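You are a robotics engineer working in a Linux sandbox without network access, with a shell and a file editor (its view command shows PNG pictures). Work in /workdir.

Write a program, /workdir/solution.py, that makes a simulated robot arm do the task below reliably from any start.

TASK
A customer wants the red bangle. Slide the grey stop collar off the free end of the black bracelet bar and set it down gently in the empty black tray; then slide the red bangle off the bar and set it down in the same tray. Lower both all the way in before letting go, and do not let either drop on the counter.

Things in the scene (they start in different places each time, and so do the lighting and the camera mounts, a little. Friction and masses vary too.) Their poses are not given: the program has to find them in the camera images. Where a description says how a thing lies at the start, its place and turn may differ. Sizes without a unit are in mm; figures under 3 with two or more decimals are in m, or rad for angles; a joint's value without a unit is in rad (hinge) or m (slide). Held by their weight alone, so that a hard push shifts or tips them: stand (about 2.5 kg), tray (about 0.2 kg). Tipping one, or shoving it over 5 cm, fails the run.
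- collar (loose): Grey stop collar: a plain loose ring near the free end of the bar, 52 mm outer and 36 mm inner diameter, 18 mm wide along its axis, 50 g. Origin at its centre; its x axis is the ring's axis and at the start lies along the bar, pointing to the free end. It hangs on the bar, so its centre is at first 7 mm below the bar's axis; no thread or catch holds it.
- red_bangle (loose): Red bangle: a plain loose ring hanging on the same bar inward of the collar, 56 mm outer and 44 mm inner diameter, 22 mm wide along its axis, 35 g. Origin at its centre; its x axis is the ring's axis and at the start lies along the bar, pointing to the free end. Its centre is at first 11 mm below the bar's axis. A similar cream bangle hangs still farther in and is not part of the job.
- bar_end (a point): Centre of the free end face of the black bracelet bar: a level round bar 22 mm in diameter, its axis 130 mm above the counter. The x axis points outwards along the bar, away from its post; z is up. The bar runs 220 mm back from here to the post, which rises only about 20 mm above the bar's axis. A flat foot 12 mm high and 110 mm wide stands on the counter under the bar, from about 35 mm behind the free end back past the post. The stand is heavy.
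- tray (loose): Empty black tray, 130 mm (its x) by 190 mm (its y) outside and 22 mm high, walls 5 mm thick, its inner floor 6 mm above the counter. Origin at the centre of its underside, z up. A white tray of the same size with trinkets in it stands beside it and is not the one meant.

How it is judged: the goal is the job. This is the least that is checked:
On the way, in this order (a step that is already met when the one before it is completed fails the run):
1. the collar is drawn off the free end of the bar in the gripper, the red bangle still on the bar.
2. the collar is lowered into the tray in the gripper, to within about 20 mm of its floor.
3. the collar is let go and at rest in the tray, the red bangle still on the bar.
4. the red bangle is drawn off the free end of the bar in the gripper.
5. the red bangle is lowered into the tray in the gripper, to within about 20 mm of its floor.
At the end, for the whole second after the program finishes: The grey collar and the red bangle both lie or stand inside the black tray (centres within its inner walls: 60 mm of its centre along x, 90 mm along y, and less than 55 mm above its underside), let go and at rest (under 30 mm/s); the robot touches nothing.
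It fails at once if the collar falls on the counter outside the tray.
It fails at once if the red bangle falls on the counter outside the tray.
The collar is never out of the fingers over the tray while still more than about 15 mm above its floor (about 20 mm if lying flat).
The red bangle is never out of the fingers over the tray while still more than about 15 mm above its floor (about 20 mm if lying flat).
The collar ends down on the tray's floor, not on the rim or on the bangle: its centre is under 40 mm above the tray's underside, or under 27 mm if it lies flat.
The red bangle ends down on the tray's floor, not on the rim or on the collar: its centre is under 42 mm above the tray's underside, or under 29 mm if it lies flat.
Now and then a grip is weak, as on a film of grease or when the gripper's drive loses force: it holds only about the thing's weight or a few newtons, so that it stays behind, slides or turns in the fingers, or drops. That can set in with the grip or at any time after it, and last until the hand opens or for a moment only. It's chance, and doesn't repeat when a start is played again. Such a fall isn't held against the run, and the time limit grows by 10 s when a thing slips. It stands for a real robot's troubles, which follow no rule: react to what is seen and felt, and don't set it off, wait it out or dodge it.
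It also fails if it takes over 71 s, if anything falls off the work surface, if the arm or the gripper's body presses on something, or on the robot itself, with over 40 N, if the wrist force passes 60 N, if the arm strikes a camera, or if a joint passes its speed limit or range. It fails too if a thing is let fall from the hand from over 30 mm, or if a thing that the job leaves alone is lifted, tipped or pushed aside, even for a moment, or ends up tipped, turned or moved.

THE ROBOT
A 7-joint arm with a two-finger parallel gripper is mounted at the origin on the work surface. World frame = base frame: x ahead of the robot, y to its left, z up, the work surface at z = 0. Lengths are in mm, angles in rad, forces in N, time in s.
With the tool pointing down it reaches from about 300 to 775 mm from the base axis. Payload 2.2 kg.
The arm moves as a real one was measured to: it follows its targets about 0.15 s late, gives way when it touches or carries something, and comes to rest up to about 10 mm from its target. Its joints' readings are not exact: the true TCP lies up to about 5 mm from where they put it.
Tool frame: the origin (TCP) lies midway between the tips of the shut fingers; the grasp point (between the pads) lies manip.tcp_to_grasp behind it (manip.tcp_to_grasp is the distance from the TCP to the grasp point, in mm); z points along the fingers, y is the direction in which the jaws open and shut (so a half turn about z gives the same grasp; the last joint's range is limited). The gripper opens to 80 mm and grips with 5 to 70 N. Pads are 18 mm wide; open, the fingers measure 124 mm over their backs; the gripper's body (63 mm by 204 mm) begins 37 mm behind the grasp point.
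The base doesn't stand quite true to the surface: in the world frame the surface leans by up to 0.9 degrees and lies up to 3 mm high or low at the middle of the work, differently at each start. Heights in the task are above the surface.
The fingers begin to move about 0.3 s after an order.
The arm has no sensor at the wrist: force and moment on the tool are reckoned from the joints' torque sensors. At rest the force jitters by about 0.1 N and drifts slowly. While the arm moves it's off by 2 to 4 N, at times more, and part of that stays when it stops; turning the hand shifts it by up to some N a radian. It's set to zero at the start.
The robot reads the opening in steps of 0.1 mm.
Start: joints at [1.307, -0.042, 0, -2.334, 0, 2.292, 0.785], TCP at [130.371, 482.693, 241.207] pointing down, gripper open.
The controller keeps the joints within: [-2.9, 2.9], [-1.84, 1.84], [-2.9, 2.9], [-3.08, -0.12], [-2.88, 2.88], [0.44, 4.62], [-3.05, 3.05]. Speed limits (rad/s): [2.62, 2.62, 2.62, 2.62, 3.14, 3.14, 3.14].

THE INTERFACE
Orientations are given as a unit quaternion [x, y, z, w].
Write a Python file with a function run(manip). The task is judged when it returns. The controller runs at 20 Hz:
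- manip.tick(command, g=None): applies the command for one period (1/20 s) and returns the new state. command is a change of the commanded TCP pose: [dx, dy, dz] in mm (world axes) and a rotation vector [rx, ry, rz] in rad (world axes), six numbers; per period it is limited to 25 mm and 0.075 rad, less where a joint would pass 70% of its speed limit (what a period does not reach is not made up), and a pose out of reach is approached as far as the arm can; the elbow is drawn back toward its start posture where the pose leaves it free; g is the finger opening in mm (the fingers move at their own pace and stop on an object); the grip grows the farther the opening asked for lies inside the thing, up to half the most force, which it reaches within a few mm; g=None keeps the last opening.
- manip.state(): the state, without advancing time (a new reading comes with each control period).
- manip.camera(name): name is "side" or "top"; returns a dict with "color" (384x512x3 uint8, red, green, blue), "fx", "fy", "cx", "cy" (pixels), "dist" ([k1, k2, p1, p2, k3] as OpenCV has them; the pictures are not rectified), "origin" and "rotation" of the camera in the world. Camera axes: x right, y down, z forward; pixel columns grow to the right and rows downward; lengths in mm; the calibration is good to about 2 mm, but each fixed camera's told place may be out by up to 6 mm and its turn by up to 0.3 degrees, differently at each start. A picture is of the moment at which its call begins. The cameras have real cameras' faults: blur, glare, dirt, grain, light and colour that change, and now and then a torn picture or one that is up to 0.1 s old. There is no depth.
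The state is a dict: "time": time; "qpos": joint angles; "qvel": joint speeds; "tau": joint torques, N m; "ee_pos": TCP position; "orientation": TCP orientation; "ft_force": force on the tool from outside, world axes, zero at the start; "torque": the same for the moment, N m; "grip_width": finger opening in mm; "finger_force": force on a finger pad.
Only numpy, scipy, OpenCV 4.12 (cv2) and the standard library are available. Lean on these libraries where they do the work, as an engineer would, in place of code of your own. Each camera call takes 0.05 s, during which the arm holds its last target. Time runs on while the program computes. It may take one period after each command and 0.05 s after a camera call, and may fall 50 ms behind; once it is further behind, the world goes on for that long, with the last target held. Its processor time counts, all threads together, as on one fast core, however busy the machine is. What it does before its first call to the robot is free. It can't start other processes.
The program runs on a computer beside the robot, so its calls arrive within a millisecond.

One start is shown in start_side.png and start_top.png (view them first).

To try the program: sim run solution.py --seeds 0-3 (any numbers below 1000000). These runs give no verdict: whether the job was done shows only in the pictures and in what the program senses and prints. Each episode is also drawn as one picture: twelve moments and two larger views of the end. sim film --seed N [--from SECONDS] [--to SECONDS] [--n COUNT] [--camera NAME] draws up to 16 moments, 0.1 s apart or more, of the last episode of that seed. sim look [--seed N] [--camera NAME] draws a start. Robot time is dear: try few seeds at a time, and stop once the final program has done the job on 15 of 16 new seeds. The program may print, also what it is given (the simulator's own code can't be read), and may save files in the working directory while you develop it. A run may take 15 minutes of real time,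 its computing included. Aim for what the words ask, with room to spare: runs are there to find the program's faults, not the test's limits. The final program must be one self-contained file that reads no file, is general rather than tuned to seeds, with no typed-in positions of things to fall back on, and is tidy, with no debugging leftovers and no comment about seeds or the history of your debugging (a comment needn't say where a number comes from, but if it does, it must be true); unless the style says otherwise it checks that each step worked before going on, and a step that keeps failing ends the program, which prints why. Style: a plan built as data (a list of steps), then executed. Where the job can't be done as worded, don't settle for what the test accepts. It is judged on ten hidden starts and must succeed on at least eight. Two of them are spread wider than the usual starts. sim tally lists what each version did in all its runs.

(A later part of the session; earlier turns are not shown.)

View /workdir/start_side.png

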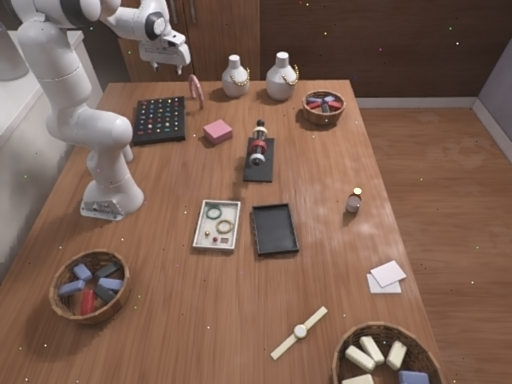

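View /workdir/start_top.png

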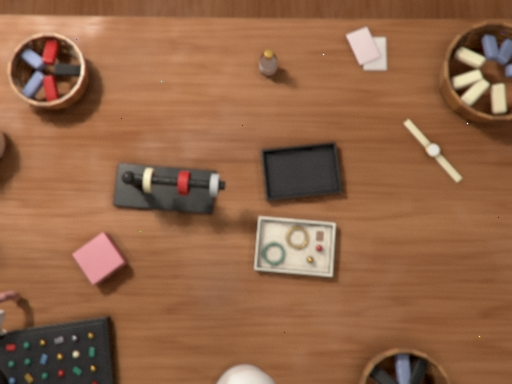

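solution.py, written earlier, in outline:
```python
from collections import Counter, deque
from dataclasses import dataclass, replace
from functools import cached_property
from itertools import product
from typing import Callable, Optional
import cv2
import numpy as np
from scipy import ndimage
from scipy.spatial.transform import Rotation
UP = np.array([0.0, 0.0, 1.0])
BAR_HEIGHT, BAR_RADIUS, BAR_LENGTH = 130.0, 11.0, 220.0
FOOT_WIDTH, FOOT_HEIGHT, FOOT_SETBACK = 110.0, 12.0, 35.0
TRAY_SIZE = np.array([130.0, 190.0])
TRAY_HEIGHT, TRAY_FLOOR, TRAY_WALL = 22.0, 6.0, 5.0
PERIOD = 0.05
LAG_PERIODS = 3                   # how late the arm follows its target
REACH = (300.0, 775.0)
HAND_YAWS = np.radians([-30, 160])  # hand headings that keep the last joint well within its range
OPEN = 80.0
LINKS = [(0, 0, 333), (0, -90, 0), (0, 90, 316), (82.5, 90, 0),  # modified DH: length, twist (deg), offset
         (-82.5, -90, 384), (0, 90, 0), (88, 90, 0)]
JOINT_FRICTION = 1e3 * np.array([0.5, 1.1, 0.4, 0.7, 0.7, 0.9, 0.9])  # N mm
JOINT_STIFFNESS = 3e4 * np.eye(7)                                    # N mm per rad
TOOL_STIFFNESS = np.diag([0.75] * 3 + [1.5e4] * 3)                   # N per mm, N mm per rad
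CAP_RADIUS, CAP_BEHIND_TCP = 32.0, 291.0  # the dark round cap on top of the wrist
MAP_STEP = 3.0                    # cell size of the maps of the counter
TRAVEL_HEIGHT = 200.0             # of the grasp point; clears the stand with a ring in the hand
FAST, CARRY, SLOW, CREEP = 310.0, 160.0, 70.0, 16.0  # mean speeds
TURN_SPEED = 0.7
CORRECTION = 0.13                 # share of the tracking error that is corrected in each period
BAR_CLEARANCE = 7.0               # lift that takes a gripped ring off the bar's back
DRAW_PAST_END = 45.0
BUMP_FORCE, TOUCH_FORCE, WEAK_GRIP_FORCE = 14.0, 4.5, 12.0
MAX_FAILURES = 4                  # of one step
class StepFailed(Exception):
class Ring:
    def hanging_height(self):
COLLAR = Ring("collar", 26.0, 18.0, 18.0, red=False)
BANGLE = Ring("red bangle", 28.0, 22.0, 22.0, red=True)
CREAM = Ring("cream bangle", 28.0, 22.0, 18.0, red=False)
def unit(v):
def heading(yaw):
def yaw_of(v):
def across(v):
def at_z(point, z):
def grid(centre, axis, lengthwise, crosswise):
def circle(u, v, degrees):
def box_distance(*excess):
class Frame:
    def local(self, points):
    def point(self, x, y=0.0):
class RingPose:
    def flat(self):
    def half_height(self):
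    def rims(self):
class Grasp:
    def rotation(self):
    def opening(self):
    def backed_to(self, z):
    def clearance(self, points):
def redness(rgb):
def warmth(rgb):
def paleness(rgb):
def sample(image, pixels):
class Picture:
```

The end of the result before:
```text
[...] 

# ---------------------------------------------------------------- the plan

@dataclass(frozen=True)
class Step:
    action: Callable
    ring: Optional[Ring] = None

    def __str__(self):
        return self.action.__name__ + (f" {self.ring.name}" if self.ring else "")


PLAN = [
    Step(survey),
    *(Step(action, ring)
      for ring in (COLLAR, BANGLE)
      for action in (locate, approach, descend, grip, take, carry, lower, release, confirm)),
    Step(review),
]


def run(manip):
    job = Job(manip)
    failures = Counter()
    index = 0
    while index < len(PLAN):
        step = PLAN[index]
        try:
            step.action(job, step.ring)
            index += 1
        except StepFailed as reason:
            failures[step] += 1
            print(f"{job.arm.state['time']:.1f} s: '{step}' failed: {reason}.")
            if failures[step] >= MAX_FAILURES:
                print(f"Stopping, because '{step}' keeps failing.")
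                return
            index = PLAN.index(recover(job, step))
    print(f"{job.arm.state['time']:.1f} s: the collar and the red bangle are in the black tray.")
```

```bash
cd /workdir; md5sum solution.py; sim run solution.py --seeds 200-203; sim run solution.py --seeds 204-207
```

```text
63fbcbfeadb070e85069a58a2b928457  solution.py
seed 200: ran (46.08 s, 0.53 s of it while the program computed)
  peaks (forces smoothed over 0.04 s; joint_speed as a share of its limit): {'wrist_N': 7.31, 'joint_speed': 0.38}
  printed:
    44.8 s: the collar and the red bangle are in the black tray.
seed 201: ran (48.44 s, 0.59 s of it while the program computed)
  peaks (forces smoothed over 0.04 s; joint_speed as a share of its limit): {'wrist_N': 5.33, 'joint_speed': 0.36}
  printed:
    7.6 s: 'take collar' failed: the grip is weak.
    47.1 s: the collar and the red bangle are in the black tray.
seed 202: ran (50.55 s, 0.7 s of it while the program computed)
  peaks (forces smoothed over 0.04 s; joint_speed as a share of its limit): {'wrist_N': 7.02, 'joint_speed': 0.39}
  printed:
    8.8 s: 'take collar' failed: the grip is weak.
    49.2 s: the collar and the red bangle are in the black tray.
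seed 203: ran (42.78 s, 0.63 s of it while the program computed)
  peaks (forces smoothed over 0.04 s; joint_speed as a share of its limit): {'wrist_N': 6.17, 'joint_speed': 0.36}
  printed:
    41.5 s: the collar and the red bangle are in the black tray.
seed 200 drawn, picture: /workdir/pics/film_49_200.png
seed 201 drawn, picture: /workdir/pics/film_49_201.png
seed 202 drawn, picture: /workdir/pics/film_49_202.png
seed 203 drawn, picture: /workdir/pics/film_49_203.png
4 run
seed 204: ran (43.11 s, 0.51 s of it while the program computed)
  peaks (forces smoothed over 0.04 s; joint_speed as a share of its limit): {'wrist_N': 6.62, 'joint_speed': 0.35}
  printed:
    41.8 s: the collar and the red bangle are in the black tray.
seed 205: ran (44.57 s, 0.42 s of it while the program computed)
  peaks (forces smoothed over 0.04 s; joint_speed as a share of its limit): {'wrist_N': 7.0, 'joint_speed': 0.39}
  printed:
    43.3 s: the collar and the red bangle are in the black tray.
seed 206: ran (43.73 s, 0.43 s of it while the program computed)
  peaks (forces smoothed over 0.04 s; joint_speed as a share of its limit): {'wrist_N': 7.28, 'joint_speed': 0.34}
  printed:
    42.4 s: the collar and the red bangle are in the black tray.
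seed 207: ran (45.93 s, 0.57 s of it while the program computed)
  peaks (forces smoothed over 0.04 s; joint_speed as a share of its limit): {'wrist_N': 5.18, 'joint_speed': 0.37}
  printed:
    26.7 s: 'take red bangle' failed: the grip is weak.
    44.6 s: the collar and the red bangle are in the black tray.
seed 204 drawn, picture: /workdir/pics/film_53_204.png
seed 205 drawn, picture: /workdir/pics/film_53_205.png
seed 206 drawn, picture: /workdir/pics/film_53_206.png
seed 207 drawn, picture: /workdir/pics/film_53_207.png
4 run
```

```bash
cd /workdir; sim run solution.py --seeds 208-211; sim run solution.py --seeds 212-215
cat > e.py <<'E'
import cv2,glob,numpy as np
ims=[]
for s in range(200,216):
    im=cv2.imread(glob.glob(f'pics/film_*_{s}.png')[0])[715:1060,60:540].copy();cv2.putText(im,str(s),(5,20),0,.7,(255,255,255),2);ims.append(im)
cv2.imwrite('o.png',np.vstack([np.hstack(ims[i:i+4]) for i in range(0,16,4)]))
E
python3 e.py
```

View /workdir/o.png

```text
seed 208: ran (43.23 s, 0.57 s of it while the program computed)
  peaks (forces smoothed over 0.04 s; joint_speed as a share of its limit): {'wrist_N': 7.54, 'joint_speed': 0.36}
  printed:
    41.9 s: the collar and the red bangle are in the black tray.
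seed 209: ran (48.45 s, 0.55 s of it while the program computed)
  peaks (forces smoothed over 0.04 s; joint_speed as a share of its limit): {'wrist_N': 5.81, 'joint_speed': 0.34}
  printed:
    8.1 s: 'take collar' failed: the grip is weak.
    47.1 s: the collar and the red bangle are in the black tray.
seed 210: ran (45.53 s, 0.43 s of it while the program computed)
  peaks (forces smoothed over 0.04 s; joint_speed as a share of its limit): {'wrist_N': 7.06, 'joint_speed': 0.37}
  printed:
    26.4 s: 'take red bangle' failed: the grip is weak.
    44.2 s: the collar and the red bangle are in the black tray.
seed 211: ran (44.71 s, 0.56 s of it while the program computed)
  peaks (forces smoothed over 0.04 s; joint_speed as a share of its limit): {'wrist_N': 6.09, 'joint_speed': 0.38}
  printed:
    43.4 s: the collar and the red bangle are in the black tray.
seed 208 drawn, picture: /workdir/pics/film_57_208.png
seed 209 drawn, picture: /workdir/pics/film_57_209.png
seed 210 drawn, picture: /workdir/pics/film_57_210.png
seed 211 drawn, picture: /workdir/pics/film_57_211.png
4 run
seed 212: ran (43.76 s, 0.51 s of it while the program computed)
  peaks (forces smoothed over 0.04 s; joint_speed as a share of its limit): {'wrist_N': 6.95, 'joint_speed': 0.4}
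  printed:
    42.5 s: the collar and the red bangle are in the black tray.
seed 213: ran (44.04 s, 0.49 s of it while the program computed)
  peaks (forces smoothed over 0.04 s; joint_speed as a share of its limit): {'wrist_N': 7.52, 'joint_speed': 0.39}
  printed:
    42.7 s: the collar and the red bangle are in the black tray.
seed 214: ran (44.04 s, 0.49 s of it while the program computed)
  peaks (forces smoothed over 0.04 s; joint_speed as a share of its limit): {'wrist_N': 6.55, 'joint_speed': 0.43}
  printed:
    42.7 s: the collar and the red bangle are in the black tray.
seed 215: ran (42.18 s, 0.47 s of it while the program computed)
  peaks (forces smoothed over 0.04 s; joint_speed as a share of its limit): {'wrist_N': 6.67, 'joint_speed': 0.39}
  printed:
    40.9 s: the collar and the red bangle are in the black tray.
seed 212 drawn, picture: /workdir/pics/film_61_212.png
seed 213 drawn, picture: /workdir/pics/film_61_213.png
seed 214 drawn, picture: /workdir/pics/film_61_214.png
seed 215 drawn, picture: /workdir/pics/film_61_215.png
4 run
```

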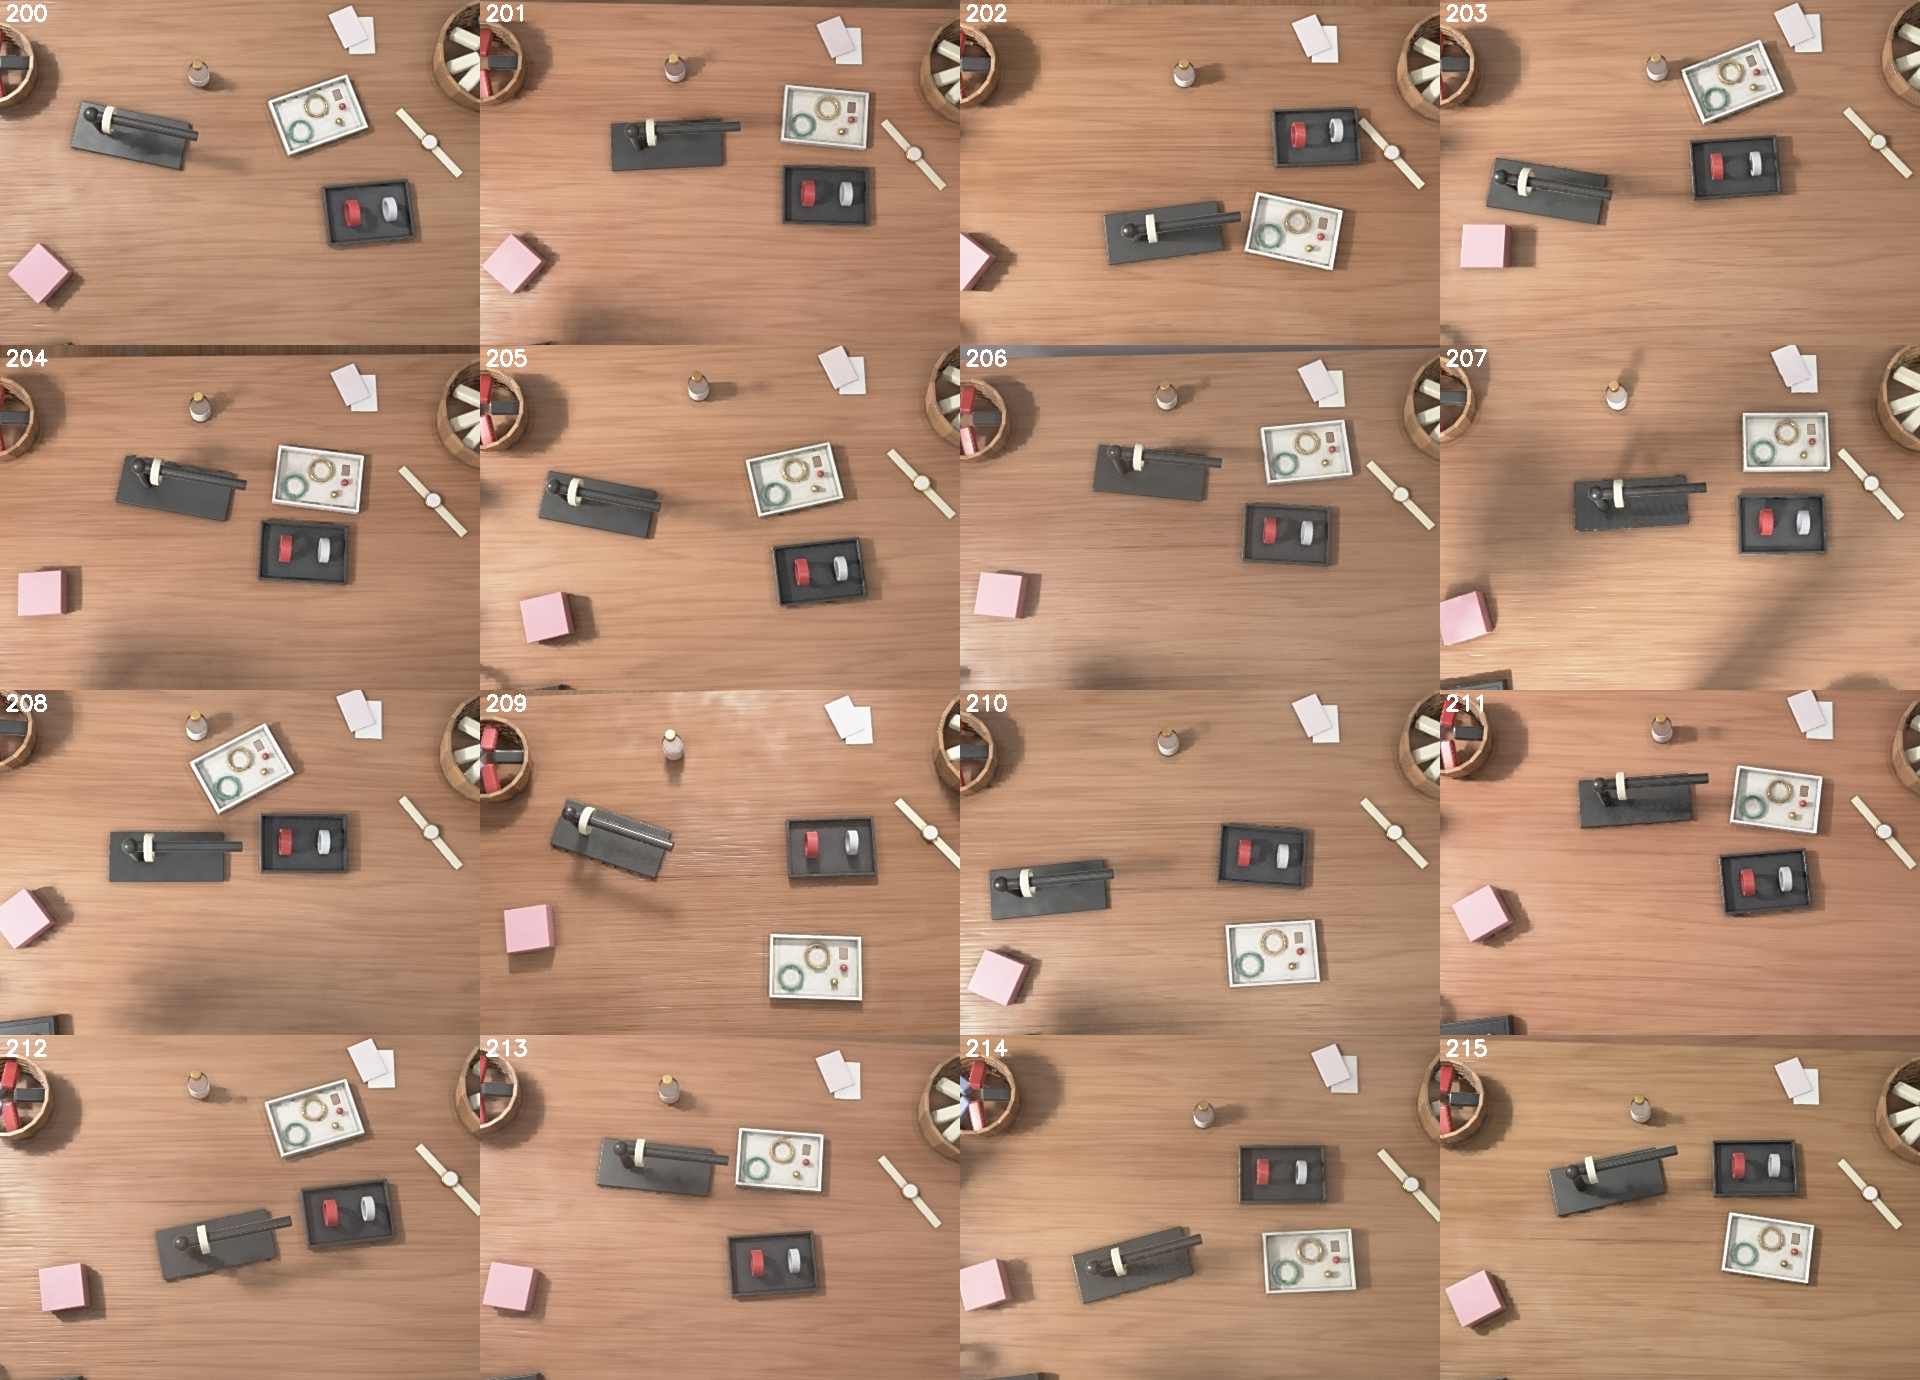

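```bash
cd /workdir; cat > t7.py <<'E'
import pickle,glob
from solution import *
for f in sorted(glob.glob('runs/*')):
    log,frames=pickle.load(open(f,'rb'));F=[x[2] for x in frames if 'side' not in x[0]]
    b=Picture(F[:3]);p=Picture(F[-3:]);bar,poses=find_stand(b);c=poses[CREAM]
    print(f,'cream moved %.1f mm'%np.linalg.norm(fit_upright_ring(p,CREAM,c.centre,c.axis)[0]-c.centre),'tray moved %.1f mm'%np.linalg.norm(find_tray(p,bar).origin-find_tray(b,bar).origin))
E
python3 t7.py; sim tally; mkdir -p dev; mv a?.py t?.py v.py v2.py p0.py per.py ex1.py cap.py m.py e.py dev.py devhead.py o.png o2.png z_*.png all_*.png data runs dev/; rm -rf __pycache__; md5sum solution.py; ls
```

```text
runs/278.78_1799.pkl cream moved 0.0 mm tray moved 0.0 mm
runs/294.17_9621.pkl cream moved 0.0 mm tray moved 0.0 mm
runs/313.47_7538.pkl cream moved 0.0 mm tray moved 3.0 mm
runs/318.47_5820.pkl cream moved 0.6 mm tray moved 0.0 mm
runs/319.33_1158.pkl cream moved 0.0 mm tray moved 3.0 mm
runs/323.29_8537.pkl cream moved 0.0 mm tray moved 0.0 mm
version 1, cap.py: 6 runs, on seeds 0-5; peak wrist force 0 N, highest fall 0 mm, largest shift of a thing to be left alone 0 mm
version 2, ex1.py: 1 runs, on seeds 3; peak wrist force 8 N, highest fall 0 mm, largest shift of a thing to be left alone 0 mm
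version 3, dev.py: 2 runs, on seeds 0-1; peak wrist force 5 N, highest fall 0 mm, largest shift of a thing to be left alone 0 mm
version 4, dev.py: 1 runs, on seeds 2; peak wrist force 4 N, highest fall 1 mm, largest shift of a thing to be left alone 0 mm
version 5, dev.py: 2 runs, on seeds 1,5; peak wrist force 4 N, highest fall 0 mm, largest shift of a thing to be left alone 0 mm
version 6, dev.py: 1 runs, on seeds 4; peak wrist force 1 N, highest fall 56 mm, largest shift of a thing to be left alone 0 mm
version 7, dev.py: 1 runs, on seeds 4; peak wrist force 8 N, highest fall 60 mm, largest shift of a thing to be left alone 0 mm
version 8, dev.py: 1 runs, on seeds 6; peak wrist force 7 N, highest fall 76 mm, largest shift of a thing to be left alone 0 mm
version 9, cap.py: 24 runs, on seeds 100-123; peak wrist force 0 N, highest fall 0 mm, largest shift of a thing to be left alone 0 mm
version 10, dev.py: 6 runs, on seeds 100,112,114-116,120; peak wrist force 7 N, highest fall 0 mm, largest shift of a thing to be left alone 0 mm
version 11, solution.py as it stands: 16 runs, on seeds 200-215; peak wrist force 8 N, highest fall 1 mm, largest shift of a thing to be left alone 0 mm
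63fbcbfeadb070e85069a58a2b928457  solution.py
dev
pics
solution.py
start_side.png
start_top.png
```

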